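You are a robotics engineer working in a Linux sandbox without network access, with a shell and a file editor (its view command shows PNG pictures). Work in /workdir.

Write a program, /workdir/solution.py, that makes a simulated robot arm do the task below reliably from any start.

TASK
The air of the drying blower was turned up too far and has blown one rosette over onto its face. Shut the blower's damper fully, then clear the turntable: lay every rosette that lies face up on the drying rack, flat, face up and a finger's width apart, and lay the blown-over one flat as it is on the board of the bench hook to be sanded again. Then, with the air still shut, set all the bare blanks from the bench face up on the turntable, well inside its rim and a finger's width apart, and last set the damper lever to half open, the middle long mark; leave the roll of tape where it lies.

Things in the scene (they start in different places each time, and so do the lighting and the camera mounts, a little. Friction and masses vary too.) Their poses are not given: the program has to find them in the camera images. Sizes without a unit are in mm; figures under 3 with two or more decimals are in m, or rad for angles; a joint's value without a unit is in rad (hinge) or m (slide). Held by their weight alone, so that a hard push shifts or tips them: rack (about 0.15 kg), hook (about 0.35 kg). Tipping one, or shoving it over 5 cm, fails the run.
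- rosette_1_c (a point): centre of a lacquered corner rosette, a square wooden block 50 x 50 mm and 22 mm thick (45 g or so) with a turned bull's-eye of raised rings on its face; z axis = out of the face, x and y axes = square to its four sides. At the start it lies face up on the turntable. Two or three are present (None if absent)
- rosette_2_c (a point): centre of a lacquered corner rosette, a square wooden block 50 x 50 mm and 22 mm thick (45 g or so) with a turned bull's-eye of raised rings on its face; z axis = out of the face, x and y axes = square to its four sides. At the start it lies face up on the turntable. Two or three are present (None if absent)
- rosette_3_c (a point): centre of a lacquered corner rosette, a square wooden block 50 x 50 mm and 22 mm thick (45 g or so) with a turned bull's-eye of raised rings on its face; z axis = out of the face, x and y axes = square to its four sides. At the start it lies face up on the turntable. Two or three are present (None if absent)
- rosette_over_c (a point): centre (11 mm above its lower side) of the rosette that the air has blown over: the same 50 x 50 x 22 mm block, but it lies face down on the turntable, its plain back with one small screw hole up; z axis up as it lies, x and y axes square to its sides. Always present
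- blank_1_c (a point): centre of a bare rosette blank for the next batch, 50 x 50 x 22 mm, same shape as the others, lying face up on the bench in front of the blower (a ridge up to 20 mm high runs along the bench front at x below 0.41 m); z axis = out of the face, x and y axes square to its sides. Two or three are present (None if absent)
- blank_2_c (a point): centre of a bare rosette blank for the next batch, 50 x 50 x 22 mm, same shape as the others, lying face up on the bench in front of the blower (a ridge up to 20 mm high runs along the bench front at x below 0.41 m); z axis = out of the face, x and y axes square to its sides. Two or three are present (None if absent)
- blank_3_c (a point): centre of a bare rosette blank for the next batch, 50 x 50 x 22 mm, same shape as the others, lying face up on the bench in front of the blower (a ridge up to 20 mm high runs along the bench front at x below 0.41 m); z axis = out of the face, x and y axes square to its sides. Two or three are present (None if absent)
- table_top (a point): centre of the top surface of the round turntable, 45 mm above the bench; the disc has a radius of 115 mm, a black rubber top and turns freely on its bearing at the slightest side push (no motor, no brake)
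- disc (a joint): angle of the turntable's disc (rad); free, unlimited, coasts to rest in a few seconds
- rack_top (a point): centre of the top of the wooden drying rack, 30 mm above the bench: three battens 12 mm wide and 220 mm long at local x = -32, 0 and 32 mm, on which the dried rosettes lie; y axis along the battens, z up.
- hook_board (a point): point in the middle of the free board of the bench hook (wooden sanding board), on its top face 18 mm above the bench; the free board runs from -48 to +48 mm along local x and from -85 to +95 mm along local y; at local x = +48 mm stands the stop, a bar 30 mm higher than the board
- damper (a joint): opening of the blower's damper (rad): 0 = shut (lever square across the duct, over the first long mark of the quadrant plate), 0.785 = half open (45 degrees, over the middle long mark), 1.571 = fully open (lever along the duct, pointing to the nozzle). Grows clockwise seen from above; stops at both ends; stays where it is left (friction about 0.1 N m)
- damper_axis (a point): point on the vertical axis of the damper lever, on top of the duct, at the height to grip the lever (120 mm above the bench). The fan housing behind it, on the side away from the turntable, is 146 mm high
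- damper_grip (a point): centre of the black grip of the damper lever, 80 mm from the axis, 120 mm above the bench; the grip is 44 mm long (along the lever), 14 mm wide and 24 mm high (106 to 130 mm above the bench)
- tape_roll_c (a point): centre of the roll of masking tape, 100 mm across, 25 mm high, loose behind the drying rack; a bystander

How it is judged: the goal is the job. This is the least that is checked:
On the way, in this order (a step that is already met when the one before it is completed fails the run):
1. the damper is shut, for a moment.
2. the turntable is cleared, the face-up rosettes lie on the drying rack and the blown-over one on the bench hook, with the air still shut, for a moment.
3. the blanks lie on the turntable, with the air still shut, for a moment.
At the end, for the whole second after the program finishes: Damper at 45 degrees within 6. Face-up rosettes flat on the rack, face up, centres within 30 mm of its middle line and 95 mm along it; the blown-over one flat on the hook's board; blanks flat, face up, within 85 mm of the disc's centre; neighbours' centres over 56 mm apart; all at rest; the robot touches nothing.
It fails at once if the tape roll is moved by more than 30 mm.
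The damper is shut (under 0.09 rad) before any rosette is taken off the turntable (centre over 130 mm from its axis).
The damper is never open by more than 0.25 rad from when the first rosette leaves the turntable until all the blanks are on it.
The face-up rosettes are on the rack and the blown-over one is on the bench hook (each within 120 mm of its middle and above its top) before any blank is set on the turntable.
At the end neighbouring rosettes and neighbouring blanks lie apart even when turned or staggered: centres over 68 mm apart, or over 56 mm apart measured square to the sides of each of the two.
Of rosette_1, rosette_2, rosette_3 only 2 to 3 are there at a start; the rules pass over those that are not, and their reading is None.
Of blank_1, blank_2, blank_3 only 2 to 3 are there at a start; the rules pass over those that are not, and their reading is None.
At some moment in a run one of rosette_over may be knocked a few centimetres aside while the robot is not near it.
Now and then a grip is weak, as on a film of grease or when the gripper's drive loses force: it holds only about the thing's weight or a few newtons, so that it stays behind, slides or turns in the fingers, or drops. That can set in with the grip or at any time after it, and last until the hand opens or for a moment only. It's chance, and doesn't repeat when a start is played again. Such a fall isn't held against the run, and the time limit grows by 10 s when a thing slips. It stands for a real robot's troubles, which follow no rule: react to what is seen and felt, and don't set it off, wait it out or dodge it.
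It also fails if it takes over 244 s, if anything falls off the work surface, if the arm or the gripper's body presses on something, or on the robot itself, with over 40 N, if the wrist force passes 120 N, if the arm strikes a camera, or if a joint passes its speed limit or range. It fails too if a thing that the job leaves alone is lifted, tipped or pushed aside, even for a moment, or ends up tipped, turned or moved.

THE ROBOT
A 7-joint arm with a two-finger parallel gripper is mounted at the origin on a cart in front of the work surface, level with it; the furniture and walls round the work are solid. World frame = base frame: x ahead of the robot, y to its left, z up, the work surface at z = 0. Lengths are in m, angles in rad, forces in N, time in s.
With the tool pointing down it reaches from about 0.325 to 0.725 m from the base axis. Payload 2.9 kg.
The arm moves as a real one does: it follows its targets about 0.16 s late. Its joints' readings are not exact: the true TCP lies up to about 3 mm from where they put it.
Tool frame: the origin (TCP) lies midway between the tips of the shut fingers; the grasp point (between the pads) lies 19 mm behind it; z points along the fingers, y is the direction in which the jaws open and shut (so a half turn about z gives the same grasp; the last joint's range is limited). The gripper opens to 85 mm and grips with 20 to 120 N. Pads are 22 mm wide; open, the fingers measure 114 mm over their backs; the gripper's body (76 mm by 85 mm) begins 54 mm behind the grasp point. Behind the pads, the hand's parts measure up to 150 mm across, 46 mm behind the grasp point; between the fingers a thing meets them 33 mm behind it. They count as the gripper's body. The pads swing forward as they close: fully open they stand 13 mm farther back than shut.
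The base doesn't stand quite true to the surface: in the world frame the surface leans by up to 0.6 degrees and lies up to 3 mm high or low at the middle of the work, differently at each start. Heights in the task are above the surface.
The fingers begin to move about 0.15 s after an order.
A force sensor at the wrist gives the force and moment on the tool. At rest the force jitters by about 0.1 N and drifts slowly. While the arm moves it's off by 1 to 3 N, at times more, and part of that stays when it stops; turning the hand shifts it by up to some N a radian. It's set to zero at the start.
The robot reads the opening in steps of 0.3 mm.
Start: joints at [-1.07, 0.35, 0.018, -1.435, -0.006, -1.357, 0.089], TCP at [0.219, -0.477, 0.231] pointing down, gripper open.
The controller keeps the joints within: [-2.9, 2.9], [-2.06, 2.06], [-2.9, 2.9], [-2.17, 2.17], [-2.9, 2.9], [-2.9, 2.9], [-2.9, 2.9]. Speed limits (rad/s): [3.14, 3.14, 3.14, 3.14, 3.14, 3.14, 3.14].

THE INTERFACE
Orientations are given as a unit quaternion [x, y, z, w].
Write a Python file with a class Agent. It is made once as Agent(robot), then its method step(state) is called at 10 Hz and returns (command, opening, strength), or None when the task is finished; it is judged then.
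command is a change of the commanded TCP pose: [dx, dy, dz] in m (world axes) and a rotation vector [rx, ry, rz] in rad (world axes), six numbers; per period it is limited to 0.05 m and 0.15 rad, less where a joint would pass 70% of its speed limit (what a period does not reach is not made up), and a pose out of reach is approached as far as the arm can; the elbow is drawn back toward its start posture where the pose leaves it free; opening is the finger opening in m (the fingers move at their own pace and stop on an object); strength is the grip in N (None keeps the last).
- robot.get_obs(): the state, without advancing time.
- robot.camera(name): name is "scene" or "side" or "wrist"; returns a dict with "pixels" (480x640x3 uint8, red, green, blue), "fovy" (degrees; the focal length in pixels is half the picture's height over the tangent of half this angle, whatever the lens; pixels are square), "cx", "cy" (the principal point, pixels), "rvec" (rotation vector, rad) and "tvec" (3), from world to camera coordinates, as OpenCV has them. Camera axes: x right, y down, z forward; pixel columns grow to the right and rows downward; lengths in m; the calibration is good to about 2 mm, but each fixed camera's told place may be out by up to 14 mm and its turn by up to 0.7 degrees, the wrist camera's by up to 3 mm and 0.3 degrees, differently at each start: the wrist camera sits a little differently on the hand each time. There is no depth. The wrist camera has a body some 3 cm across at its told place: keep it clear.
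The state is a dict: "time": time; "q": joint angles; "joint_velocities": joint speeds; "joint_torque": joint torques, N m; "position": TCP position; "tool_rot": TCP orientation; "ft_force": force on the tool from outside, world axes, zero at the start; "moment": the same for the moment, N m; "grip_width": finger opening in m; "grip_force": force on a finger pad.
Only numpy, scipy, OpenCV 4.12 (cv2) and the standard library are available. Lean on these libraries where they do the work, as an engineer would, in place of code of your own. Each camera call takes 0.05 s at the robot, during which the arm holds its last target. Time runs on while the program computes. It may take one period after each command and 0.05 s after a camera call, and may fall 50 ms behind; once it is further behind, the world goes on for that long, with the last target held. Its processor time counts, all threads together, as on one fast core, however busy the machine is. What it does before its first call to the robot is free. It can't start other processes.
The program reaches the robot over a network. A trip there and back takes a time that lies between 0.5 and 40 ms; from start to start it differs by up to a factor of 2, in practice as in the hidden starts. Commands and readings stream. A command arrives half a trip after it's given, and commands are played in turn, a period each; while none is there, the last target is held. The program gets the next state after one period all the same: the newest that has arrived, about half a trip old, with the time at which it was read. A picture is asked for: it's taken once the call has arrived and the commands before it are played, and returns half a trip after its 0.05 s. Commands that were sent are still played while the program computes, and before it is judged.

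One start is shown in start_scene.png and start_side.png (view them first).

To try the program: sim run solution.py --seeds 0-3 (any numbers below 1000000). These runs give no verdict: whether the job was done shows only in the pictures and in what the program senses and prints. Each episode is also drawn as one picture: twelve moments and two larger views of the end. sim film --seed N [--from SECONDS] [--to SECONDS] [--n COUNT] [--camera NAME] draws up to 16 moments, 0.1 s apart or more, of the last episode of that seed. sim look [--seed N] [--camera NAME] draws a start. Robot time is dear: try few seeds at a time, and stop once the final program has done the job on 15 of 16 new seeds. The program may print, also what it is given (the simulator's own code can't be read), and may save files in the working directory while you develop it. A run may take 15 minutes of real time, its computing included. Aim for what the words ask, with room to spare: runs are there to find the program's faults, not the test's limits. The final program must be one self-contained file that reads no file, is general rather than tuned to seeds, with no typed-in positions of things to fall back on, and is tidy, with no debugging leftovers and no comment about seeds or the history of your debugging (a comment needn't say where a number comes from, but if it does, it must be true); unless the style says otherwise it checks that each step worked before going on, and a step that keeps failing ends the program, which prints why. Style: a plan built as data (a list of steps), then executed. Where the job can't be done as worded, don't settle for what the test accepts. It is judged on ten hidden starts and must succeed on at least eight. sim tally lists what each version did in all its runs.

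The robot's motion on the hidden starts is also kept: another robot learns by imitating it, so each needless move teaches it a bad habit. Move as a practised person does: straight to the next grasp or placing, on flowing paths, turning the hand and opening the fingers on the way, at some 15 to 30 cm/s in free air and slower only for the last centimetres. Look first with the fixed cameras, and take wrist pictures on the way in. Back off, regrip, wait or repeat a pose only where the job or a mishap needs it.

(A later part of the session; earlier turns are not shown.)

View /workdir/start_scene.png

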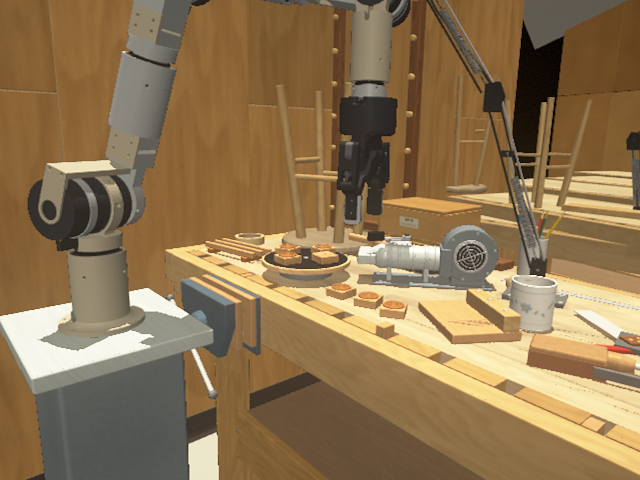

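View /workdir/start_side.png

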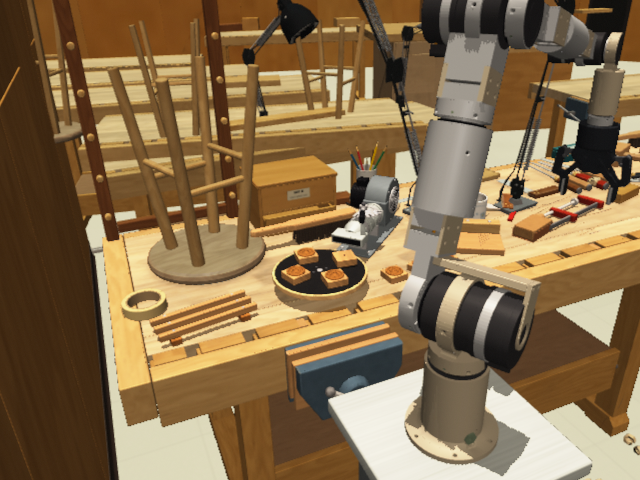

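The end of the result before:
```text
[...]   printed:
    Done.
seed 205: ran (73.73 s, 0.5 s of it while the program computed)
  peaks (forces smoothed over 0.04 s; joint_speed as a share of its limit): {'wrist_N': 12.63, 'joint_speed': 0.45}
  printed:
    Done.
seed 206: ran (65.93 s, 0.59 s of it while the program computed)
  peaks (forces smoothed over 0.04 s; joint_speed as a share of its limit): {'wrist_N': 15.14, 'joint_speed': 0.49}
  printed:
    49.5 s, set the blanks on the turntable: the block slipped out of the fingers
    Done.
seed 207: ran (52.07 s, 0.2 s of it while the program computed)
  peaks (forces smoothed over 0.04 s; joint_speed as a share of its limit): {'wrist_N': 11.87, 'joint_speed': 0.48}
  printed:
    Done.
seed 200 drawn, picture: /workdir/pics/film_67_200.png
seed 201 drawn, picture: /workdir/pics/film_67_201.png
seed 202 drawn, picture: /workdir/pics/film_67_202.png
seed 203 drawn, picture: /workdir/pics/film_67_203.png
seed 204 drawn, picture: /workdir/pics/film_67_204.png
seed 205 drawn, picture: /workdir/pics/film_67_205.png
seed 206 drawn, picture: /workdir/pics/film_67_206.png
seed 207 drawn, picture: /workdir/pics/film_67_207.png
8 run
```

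```bash
cd /workdir && cat > ends.py <<'E'
import sys,cv2,numpy as np,glob
ims=[]
for s in sys.argv[1:]:
    f=sorted(glob.glob('pics/film_*_%s.png'%s))[-1]; im=cv2.imread(f)
    w=cv2.resize(im[675:,:600],(480,360),interpolation=cv2.INTER_AREA)
    sd=cv2.resize(im[675+190:675+350,680:1100],None,fx=2.25,fy=2.25,interpolation=cv2.INTER_CUBIC)
    sc=cv2.resize(im[450+105:450+175,900+150:900+260],(495,360),interpolation=cv2.INTER_CUBIC)
    r=np.hstack([w,sd,sc]); cv2.putText(r,s,(5,350),0,1,(0,255,255),2); ims.append(r)
cv2.imwrite('o.png',np.vstack(ims[:4]))
if ims[4:]: cv2.imwrite('o2.png',np.vstack(ims[4:]))
E
python3 ends.py 200 201 202 203 204 205 206 207
```

View /workdir/o.png

View /workdir/o2.png

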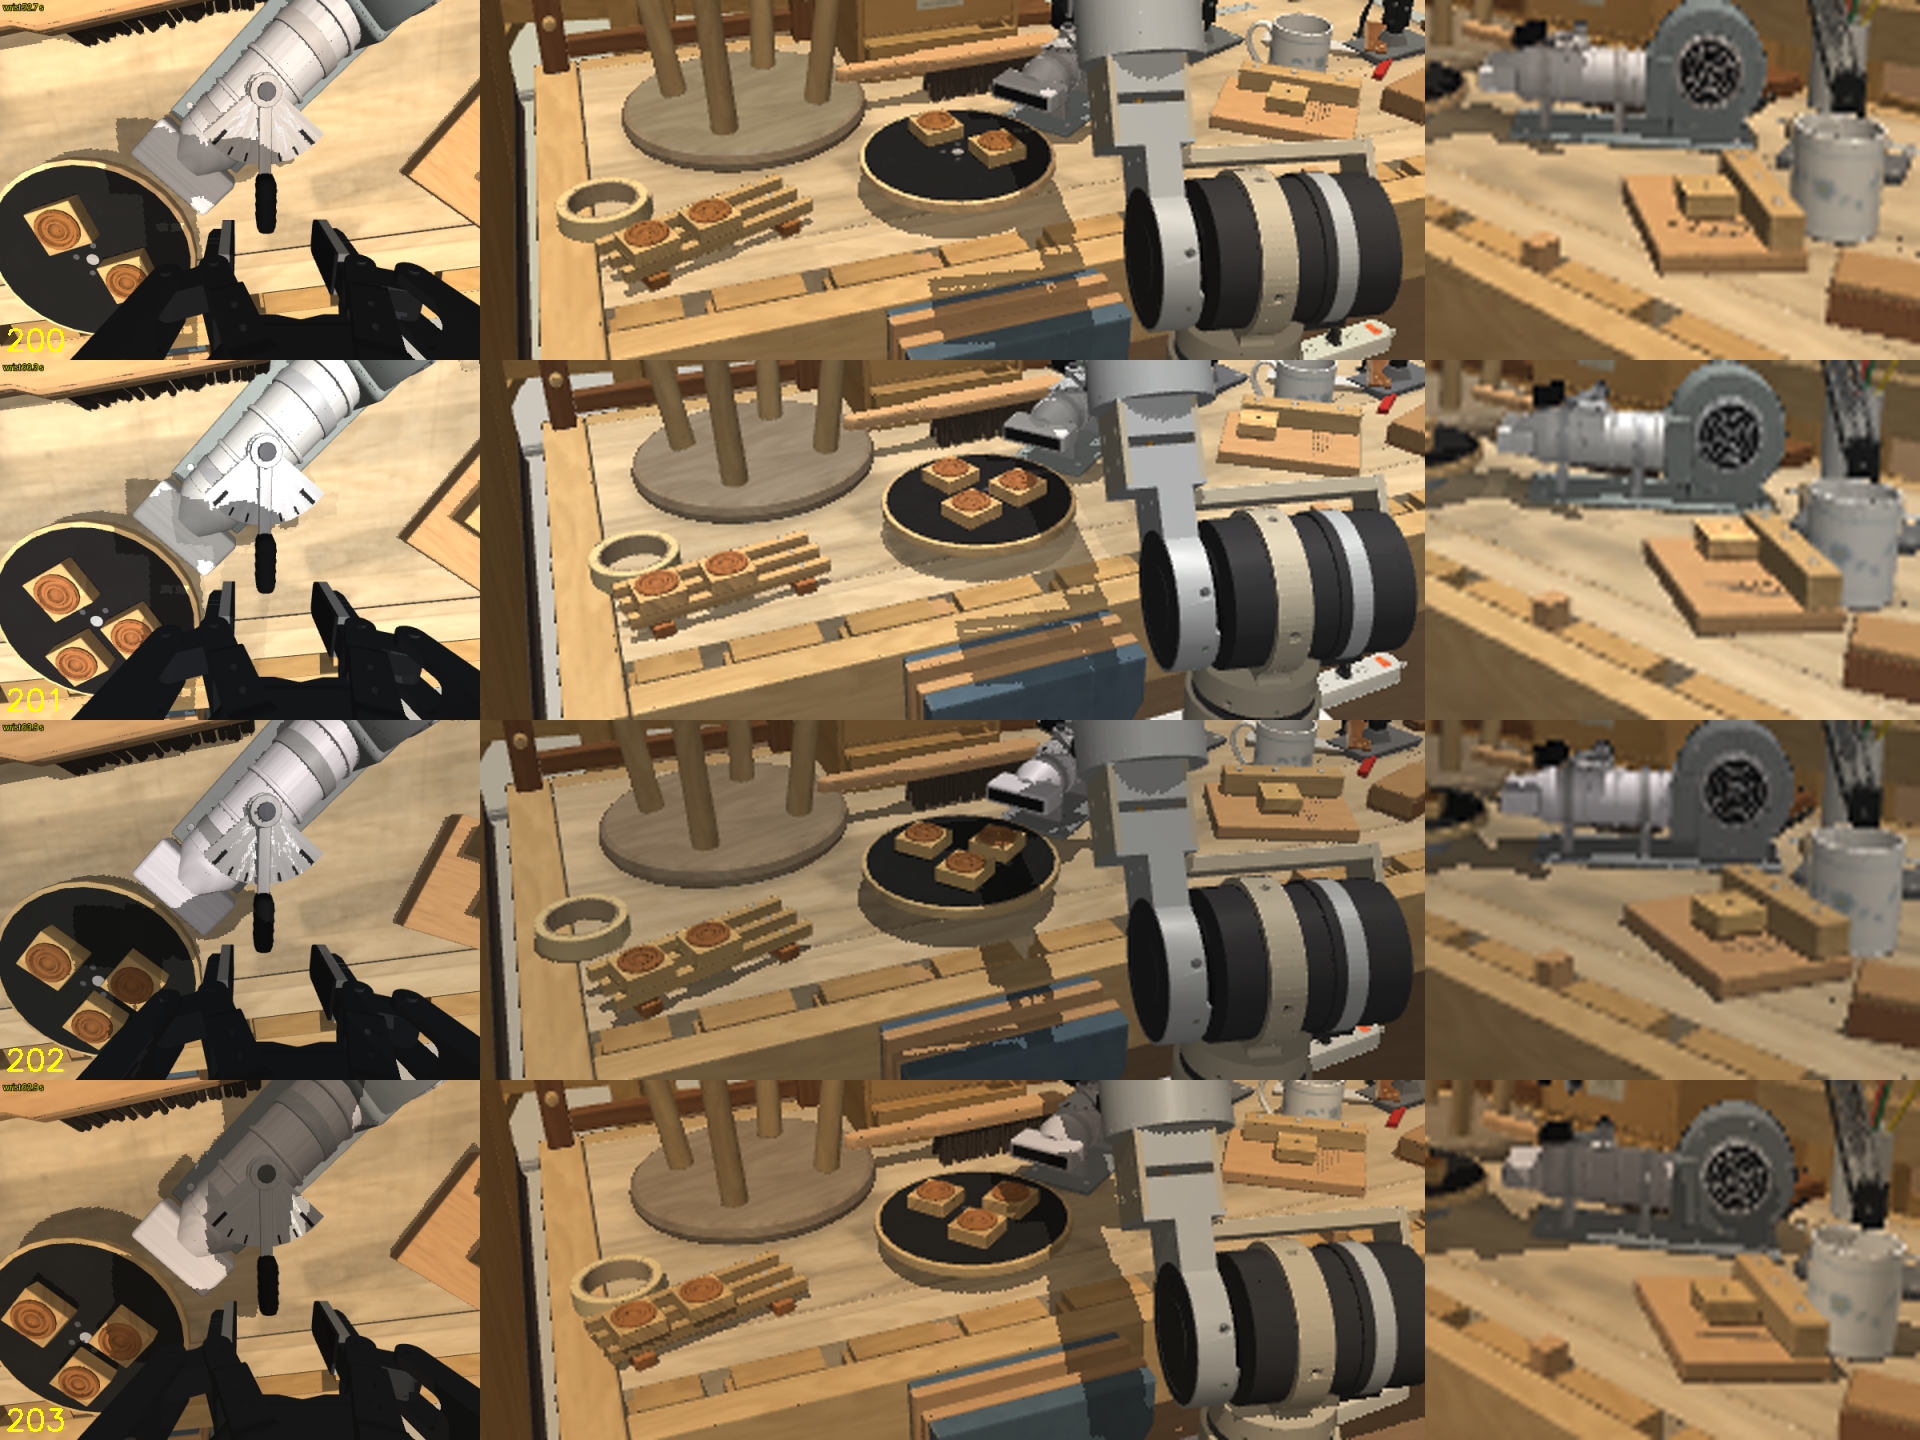

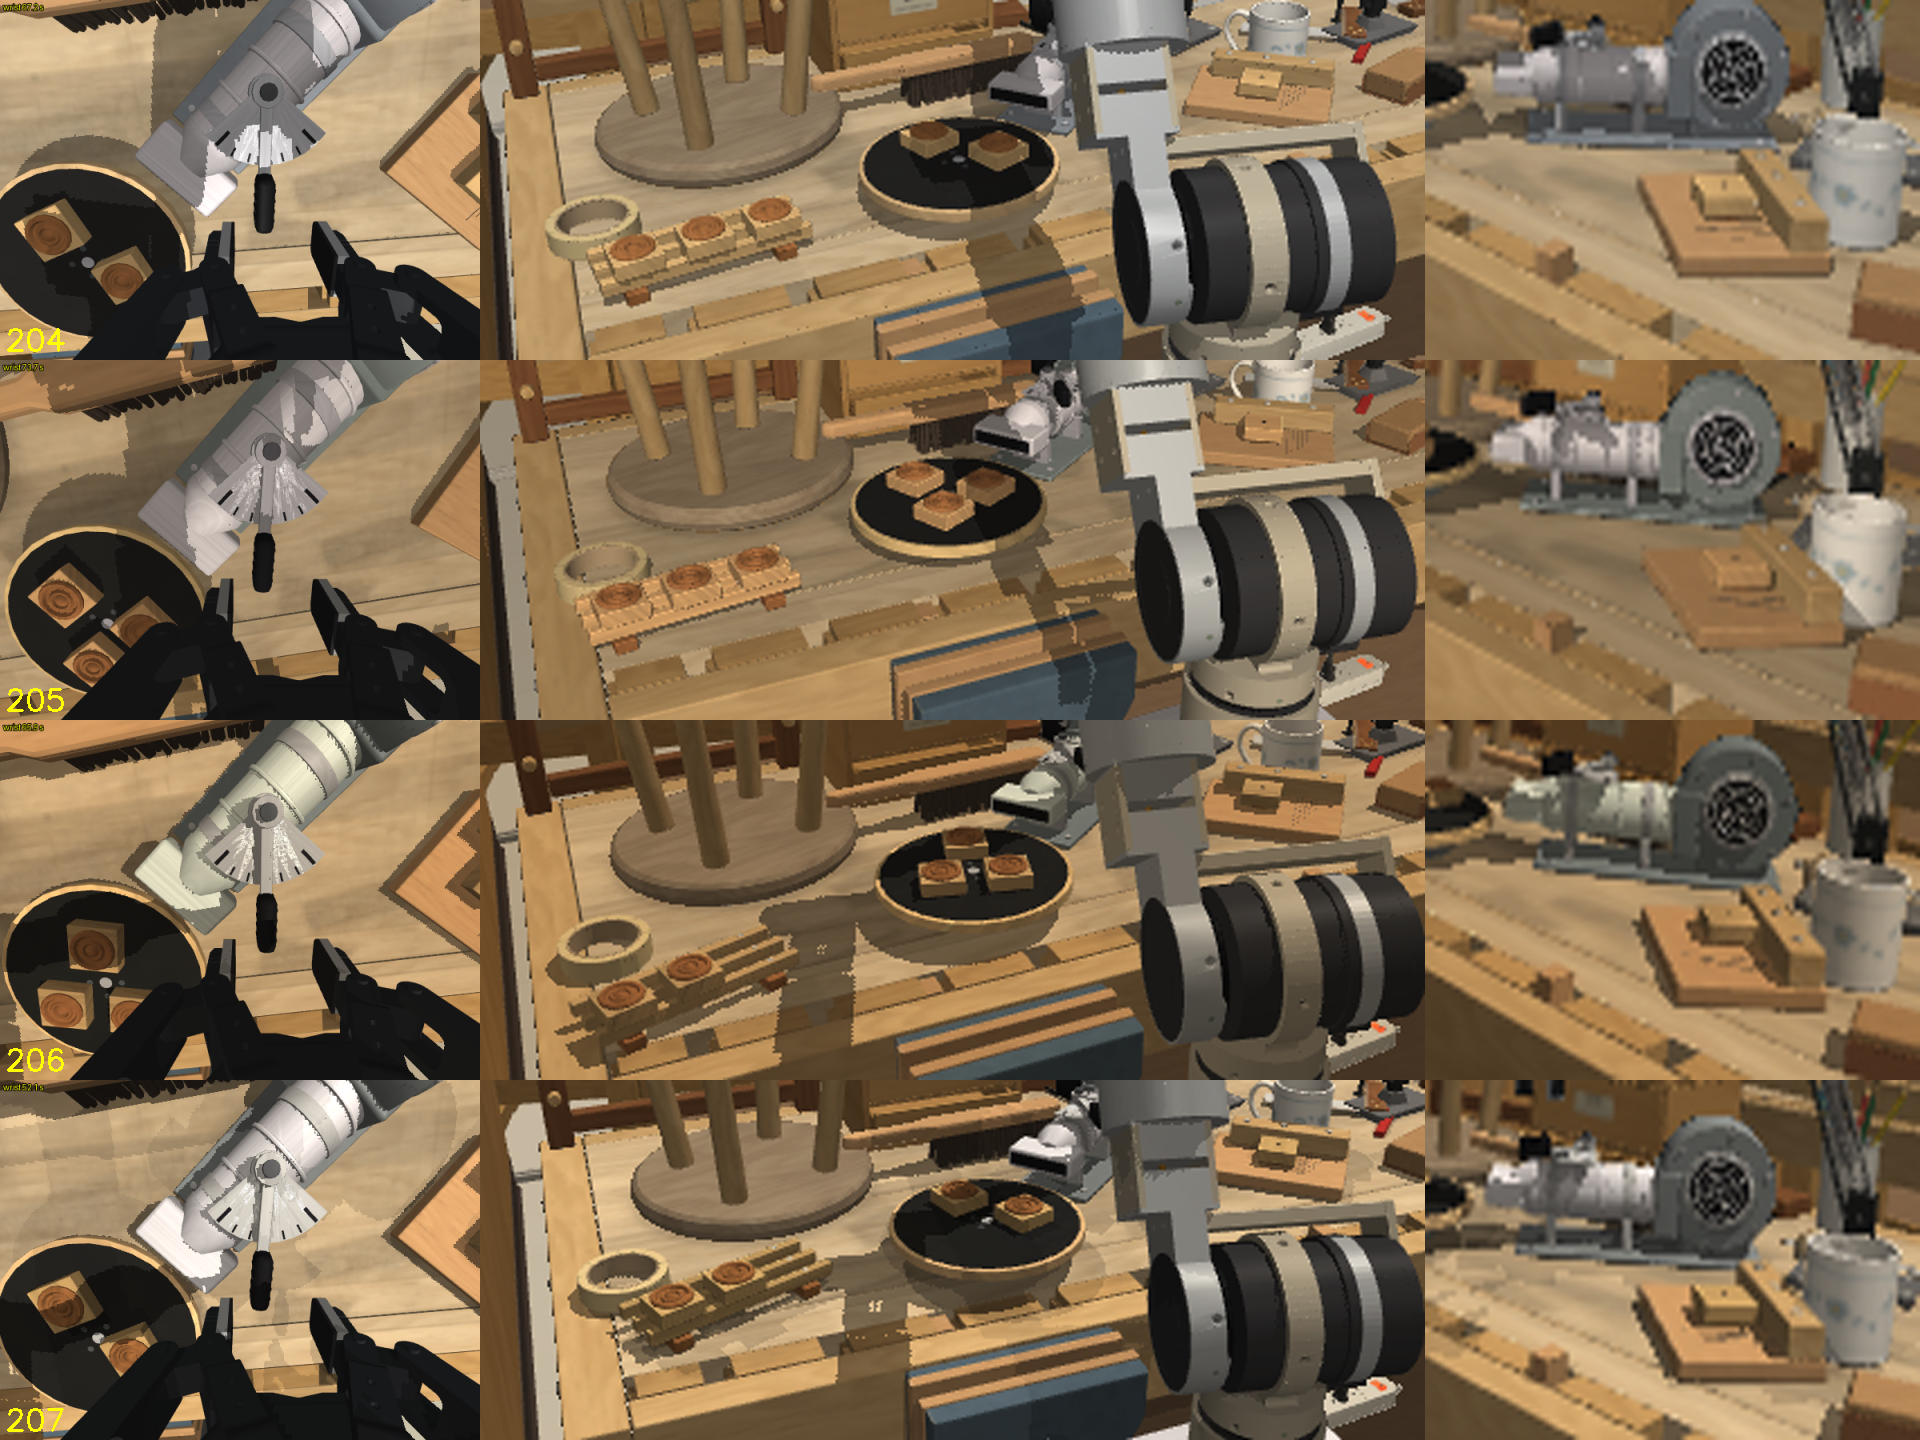

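```bash
cd /workdir && md5sum solution.py && sim run solution.py --seeds 208-215 && python3 ends.py 208 209 210 211 212 213 214 215
```

```text
63a2f2089d0a9496ae96f2c5e0888245  solution.py
seed 208: ran (72.61 s, 0.65 s of it while the program computed)
  peaks (forces smoothed over 0.04 s; joint_speed as a share of its limit): {'wrist_N': 13.5, 'joint_speed': 0.5}
  printed:
    Done.
seed 209: ran (67.02 s, 0.88 s of it while the program computed)
  peaks (forces smoothed over 0.04 s; joint_speed as a share of its limit): {'wrist_N': 11.82, 'joint_speed': 0.5}
  printed:
    36.9 s, lay the blown-over rosette on the bench hook: the block does not lie where it was put
    39.7 s, lay the blown-over rosette on the bench hook: the block is not to be seen
    Done.
seed 210: ran (70.82 s, 0.17 s of it while the program computed)
  peaks (forces smoothed over 0.04 s; joint_speed as a share of its limit): {'wrist_N': 12.66, 'joint_speed': 0.49}
  printed:
    65.2 s, set the damper half open: the damper stands at 41 degrees
    Done.
seed 211: ran (59.39 s, 0.12 s of it while the program computed)
  peaks (forces smoothed over 0.04 s; joint_speed as a share of its limit): {'wrist_N': 16.4, 'joint_speed': 0.49}
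  printed:
    Done.
seed 212: ran (65.24 s, 0.53 s of it while the program computed)
  peaks (forces smoothed over 0.04 s; joint_speed as a share of its limit): {'wrist_N': 15.29, 'joint_speed': 0.58}
  printed:
    48.8 s, set the blanks on the turntable: the block slipped out of the fingers
    Done.
seed 213: ran (69.85 s, 0.6 s of it while the program computed)
  peaks (forces smoothed over 0.04 s; joint_speed as a share of its limit): {'wrist_N': 12.22, 'joint_speed': 0.52}
  printed:
    26.8 s, lay the face-up rosettes on the rack: the block slipped out of the fingers
    Done.
seed 214: ran (59.73 s, 0.2 s of it while the program computed)
  peaks (forces smoothed over 0.04 s; joint_speed as a share of its limit): {'wrist_N': 14.85, 'joint_speed': 0.49}
  printed:
    Done.
seed 215: ran (63.6 s, 0.56 s of it while the program computed)
  peaks (forces smoothed over 0.04 s; joint_speed as a share of its limit): {'wrist_N': 14.85, 'joint_speed': 0.52}
  printed:
    48.3 s, set the blanks on the turntable: the block slipped out of the fingers
    Done.
seed 208 drawn, picture: /workdir/pics/film_75_208.png
seed 209 drawn, picture: /workdir/pics/film_75_209.png
seed 210 drawn, picture: /workdir/pics/film_75_210.png
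seed 211 drawn, picture: /workdir/pics/film_75_211.png
seed 212 drawn, picture: /workdir/pics/film_75_212.png
seed 213 drawn, picture: /workdir/pics/film_75_213.png
seed 214 drawn, picture: /workdir/pics/film_75_214.png
seed 215 drawn, picture: /workdir/pics/film_75_215.png
8 run
```

View /workdir/o.png

View /workdir/o2.png

```bash
cd /workdir && sim tally; sim film --seed 209 --from 33 --to 45 --n 16 --camera wrist; grep -n "open(\|print(\|DBG\|seed\|import " solution.py; grep -n "#" solution.py | cut -c1-170; md5sum solution.py
```

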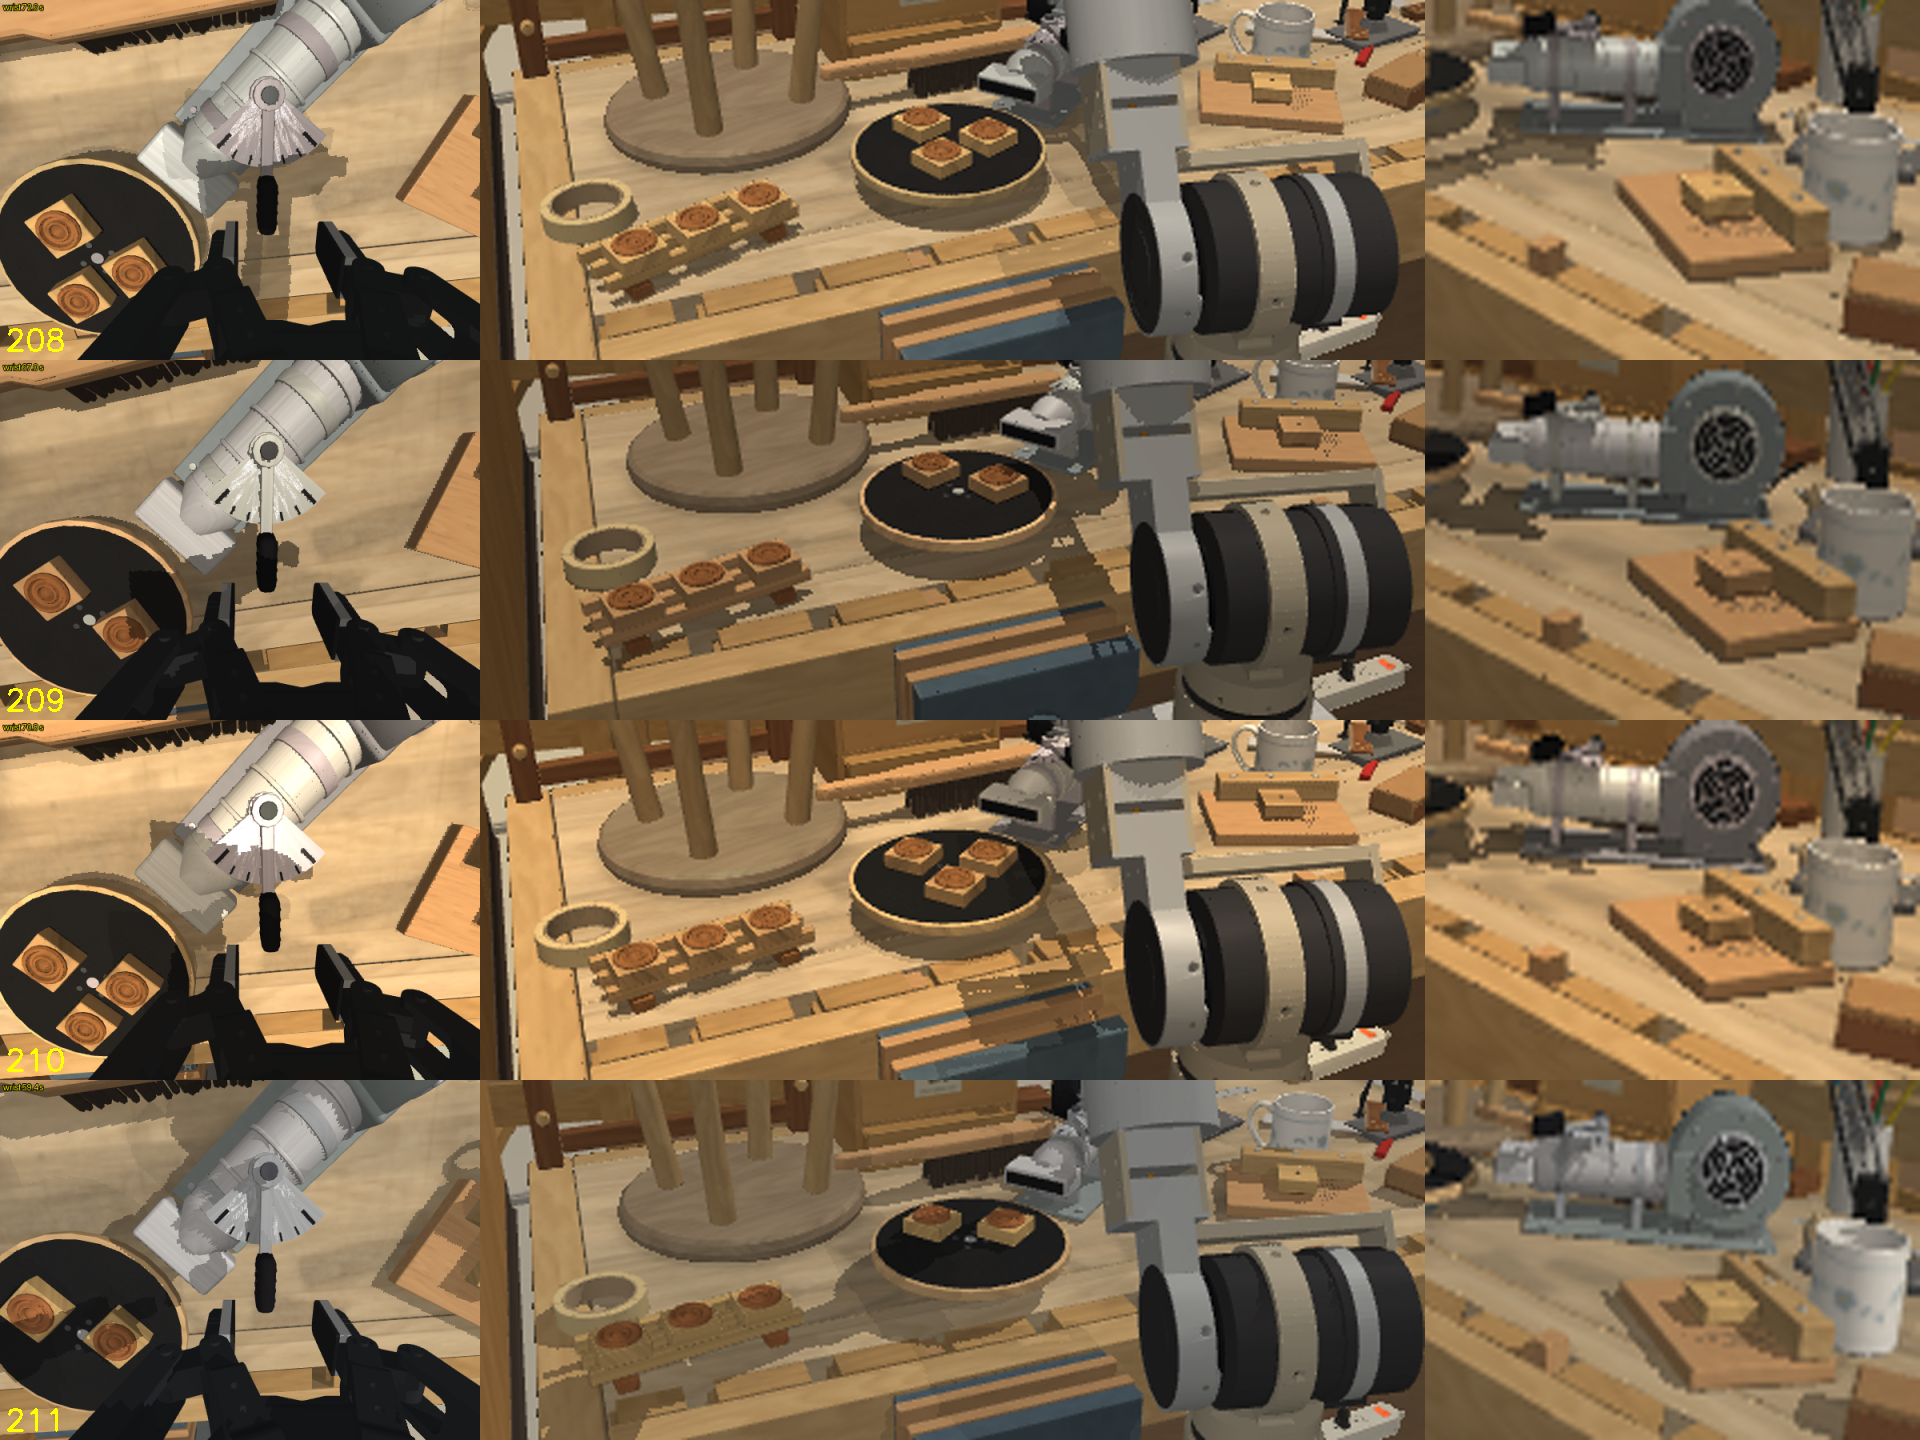

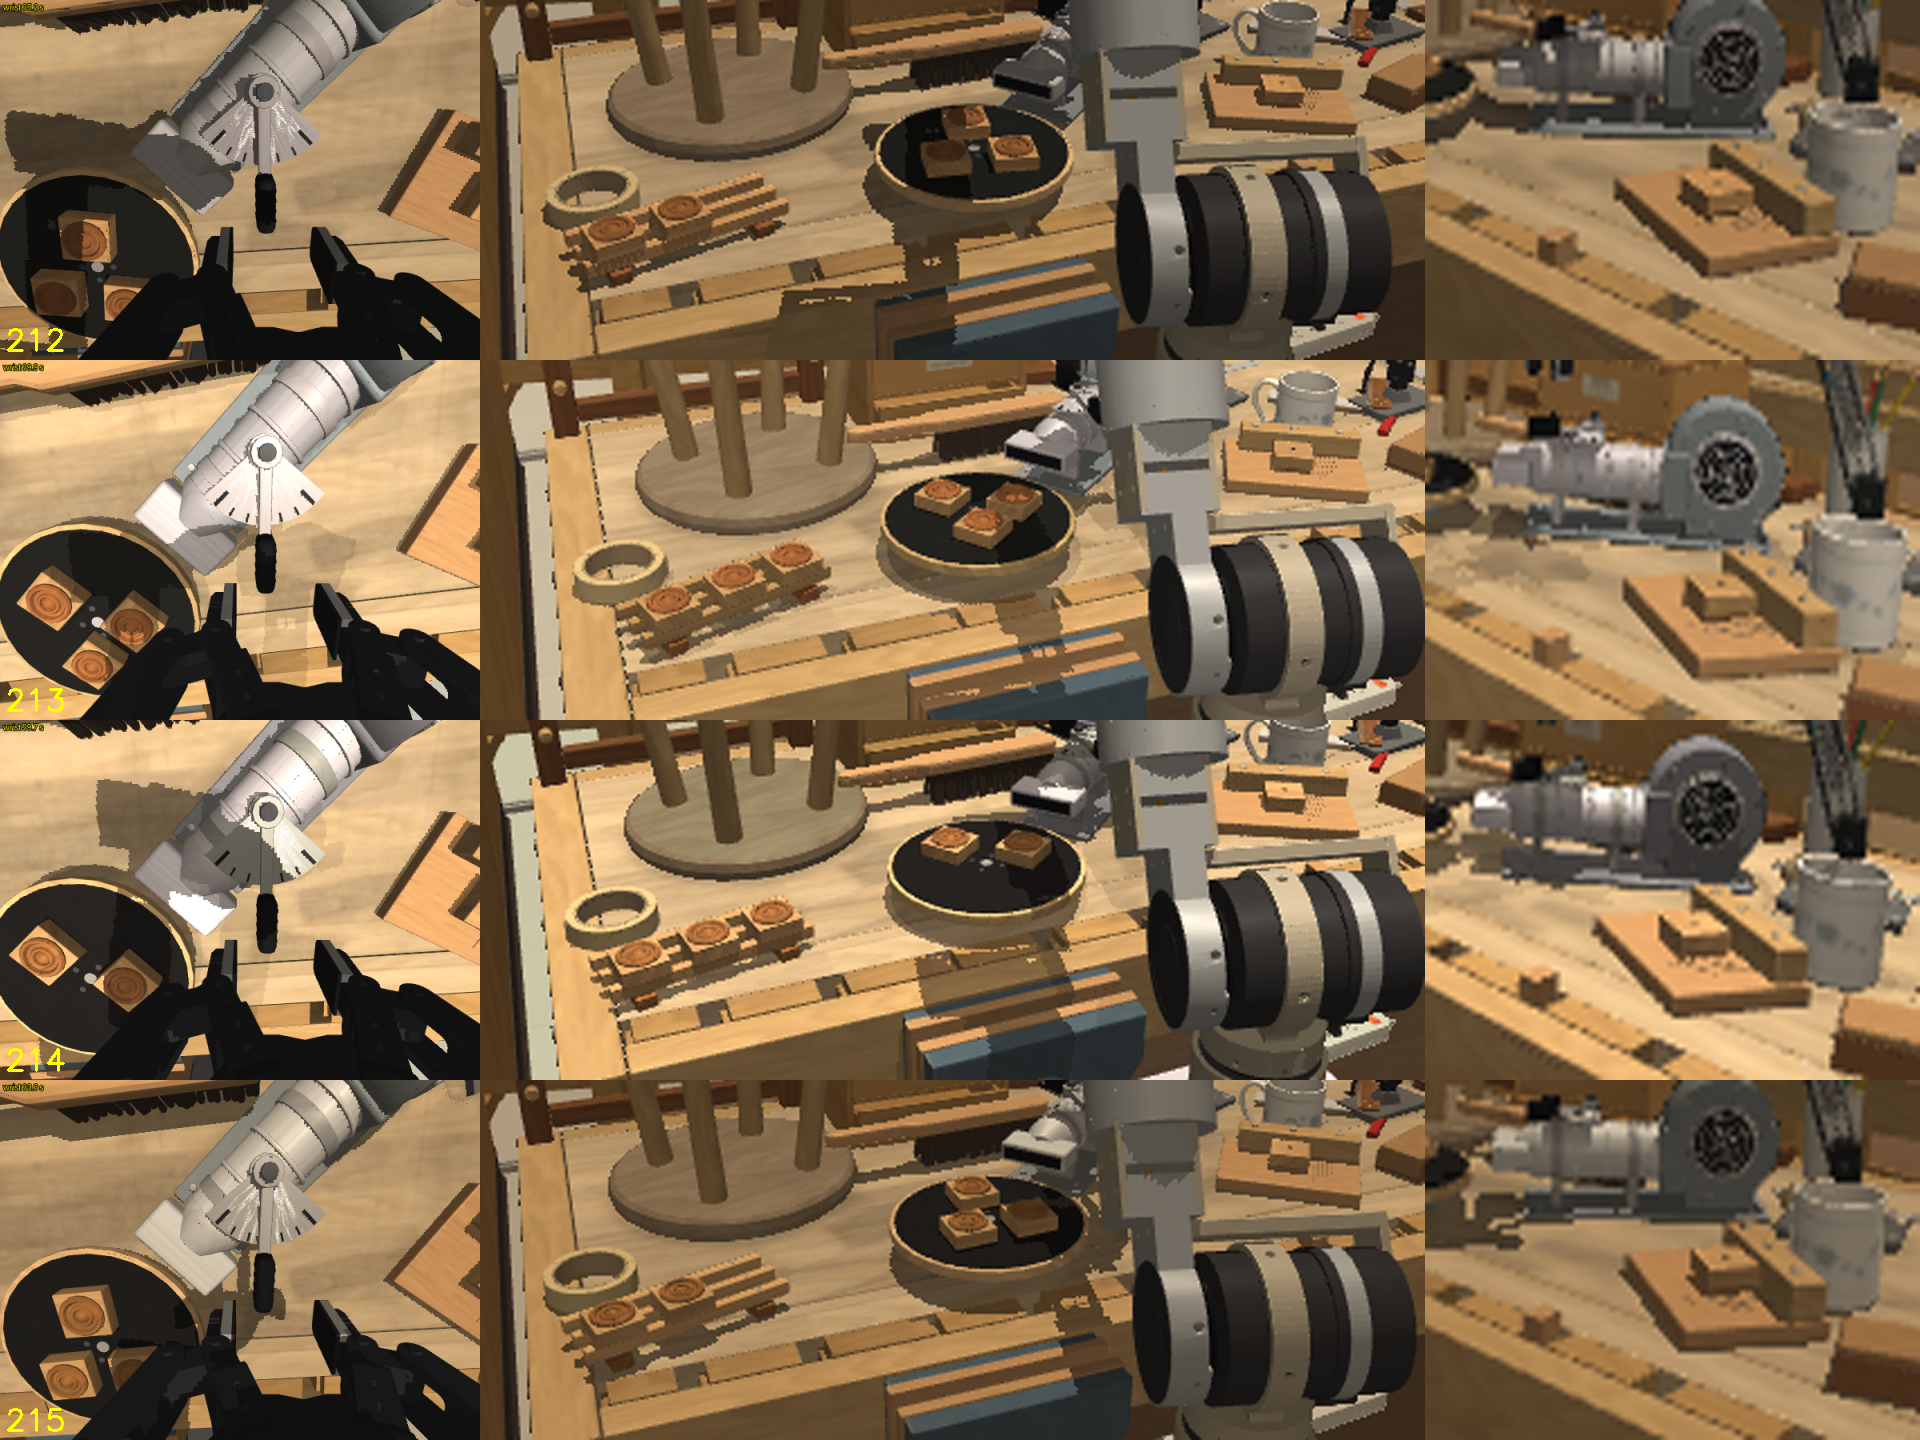

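```text
version 1, cap.py: 2 runs, on seeds 0-1; peak wrist force 1 N, highest fall 0 mm, largest shift of a thing to be left alone 0 mm
version 2, survey.py: 2 runs, on seeds 0-1; peak wrist force 4 N, highest fall 0 mm, largest shift of a thing to be left alone 0 mm
version 3, survey.py: 6 runs, on seeds 2-7; peak wrist force 3 N, highest fall 0 mm, largest shift of a thing to be left alone 0 mm
version 4, dev.py: 29 runs, on seeds 2,10-13,21,27,30,34,36-37,100-112; peak wrist force 46 N, highest fall 10 mm, largest shift of a thing to be left alone 0 mm
version 5, fly.py: 16 runs, on seeds 20-35; peak wrist force 3 N, highest fall 0 mm, largest shift of a thing to be left alone 0 mm
version 6, inj.py: 4 runs, on seeds 10,37,40-41; peak wrist force 19 N, highest fall 62 mm, largest shift of a thing to be left alone 0 mm
version 7, solution.py as it stands: 16 runs, on seeds 200-215; peak wrist force 16 N, highest fall 1 mm, largest shift of a thing to be left alone 0 mm
picture: /workdir/pics/part_2_209.png
7:from collections import deque, namedtuple
8:from dataclasses import dataclass
9:from itertools import product
10:from operator import itemgetter
12:import cv2
13:import numpy as np
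14:from scipy.optimize import linear_sum_assignment
15:from scipy.spatial.transform import Rotation
562:                print(f"Stopped: could not {step.title}: {impasse}.")
565:        print("Done.")
572:                print(f"{self.arm.state['time']:.1f} s, {step.title}: {mishap}")
35:# The robot.
37:START = (0.219, -0.477, 0.231)                        # the TCP's commanded position at the start
38:FAST, NEAR, SLOW, CREEP = 0.27, 0.17, 0.12, 0.012     # m/s
39:TURN_RATE = 1.3                                       # rad/s
40:GRIP = 40                                             # N
41:EASY_YAW = np.radians(-70)                            # hand's heading that suits most of the job
42:YAW_RANGE = np.radians([-160, 20])                    # keeps the wrist camera off the back of the bench
43:GRASP_HEIGHT = 0.0035                                 # TCP above the surface a block lies on
44:HOVER = 0.055                                         # the last stretch is straight down from here
45:CARRY_Z = 0.098                                       # clears blocks on the turntable
46:HIGH_Z = 0.165                                        # clears the blower
48:REACH_X, REACH_Y = (0.38, 0.66), 0.56                 # the part of the bench that the hand can work on
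50:# The things.
51:SIDE, THICK, SHOULDER = 0.050, 0.022, 0.018           # a block; its rings stand above the shoulder
54:LEVER_WIDTH, LEVER_PLAY = 0.014, 0.0008               # the fingers hold the grip loosely, so that it does not bind
57:# Places, in the frame of the rack or of the group of blanks. On the rack each rosette bridges two battens.
113:# ---------------------------------------------------------------------------------------------
114:# Outlines: rows of (x, y, z, direction of the edge's normal) in a thing's own frame.
167:# ---------------------------------------------------------------------------------------------
168:# Seeing.
173:    # Log RGB to brightness, redness and yellowness; shadows hardly change the last two.
399:# ---------------------------------------------------------------------------------------------
400:# Moving.
516:# ---------------------------------------------------------------------------------------------
517:# The job.
521:    kind: str               # "rosette", "over" or "blank"
522:    face: str               # "up" or "down", as it lies
546:        self.quadrant = self.lever = None       # both at the damper's axis; the quadrant's yaw is that of "shut"
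547:        self.group = None                       # frame of the group of blanks on the turntable
548:        self.surveyed = set()                   # the kinds of block whose destination has been seen from close by
549:        self.first_scene = None                 # the scene camera's picture at the start
550:        self.correction = {}                    # per fixed camera: from where it puts things to where they are
590:    # Ways.
629:    # The first look.
665:    # The damper.
747:    # Keeping track of the blocks.
879:    # Picking and placing.
886:                   Box(shifted(self.hook, (0.063, -0.005), 0.030), (0.015, 0.080)),     # the hook's stop
887:                   Box(shifted(self.hook, (0.150, 0), 0.090), (0.060, 0.100)),          # whatever stands behind it
889:                   Box(shifted(duct, (-0.16, 0), 0.146), (0.08, 0.06)),                 # the fan housing
938:            # The block has moved, and the turntable may still be coasting.
1015:    # Checks with the fixed cameras. The hand goes to look only if they show something amiss.
63a2f2089d0a9496ae96f2c5e0888245  solution.py
```

View /workdir/pics/part_2_209.png

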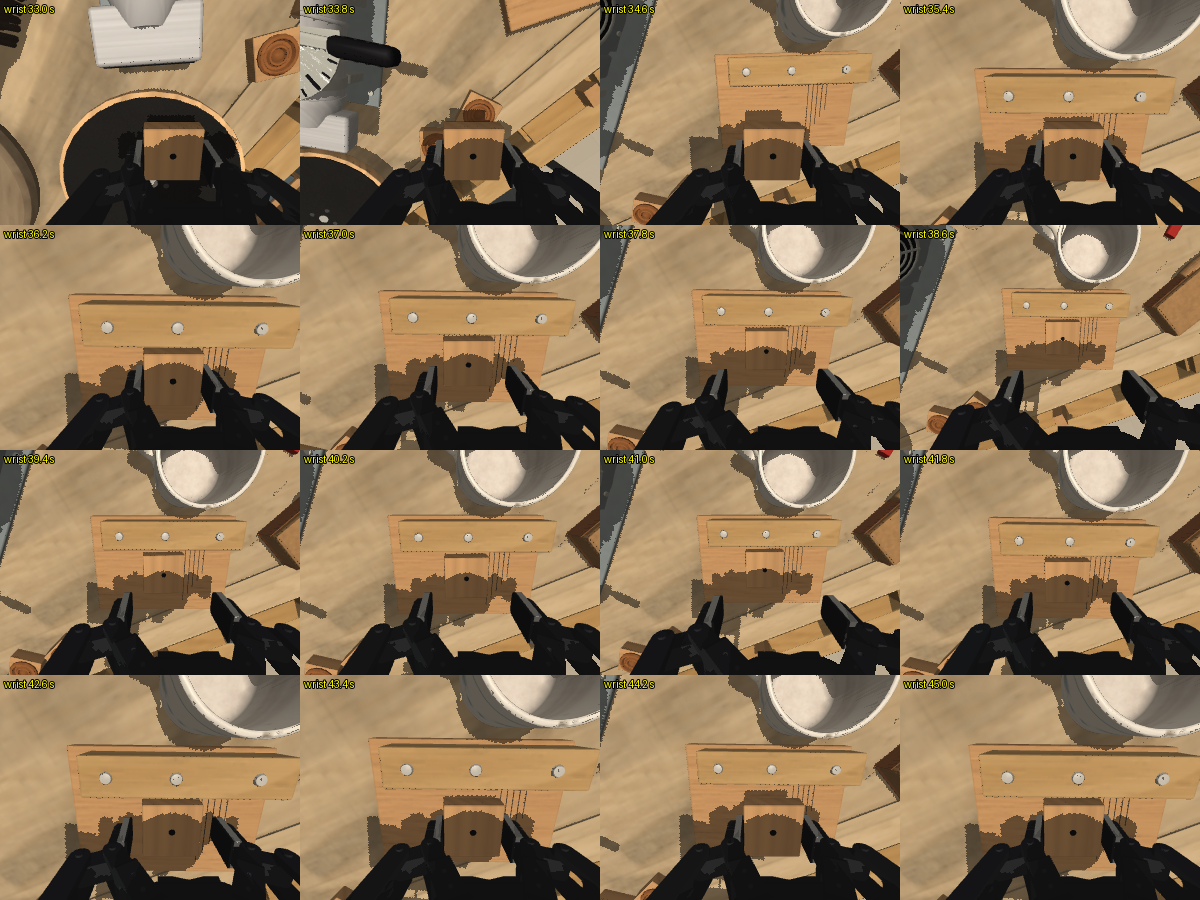

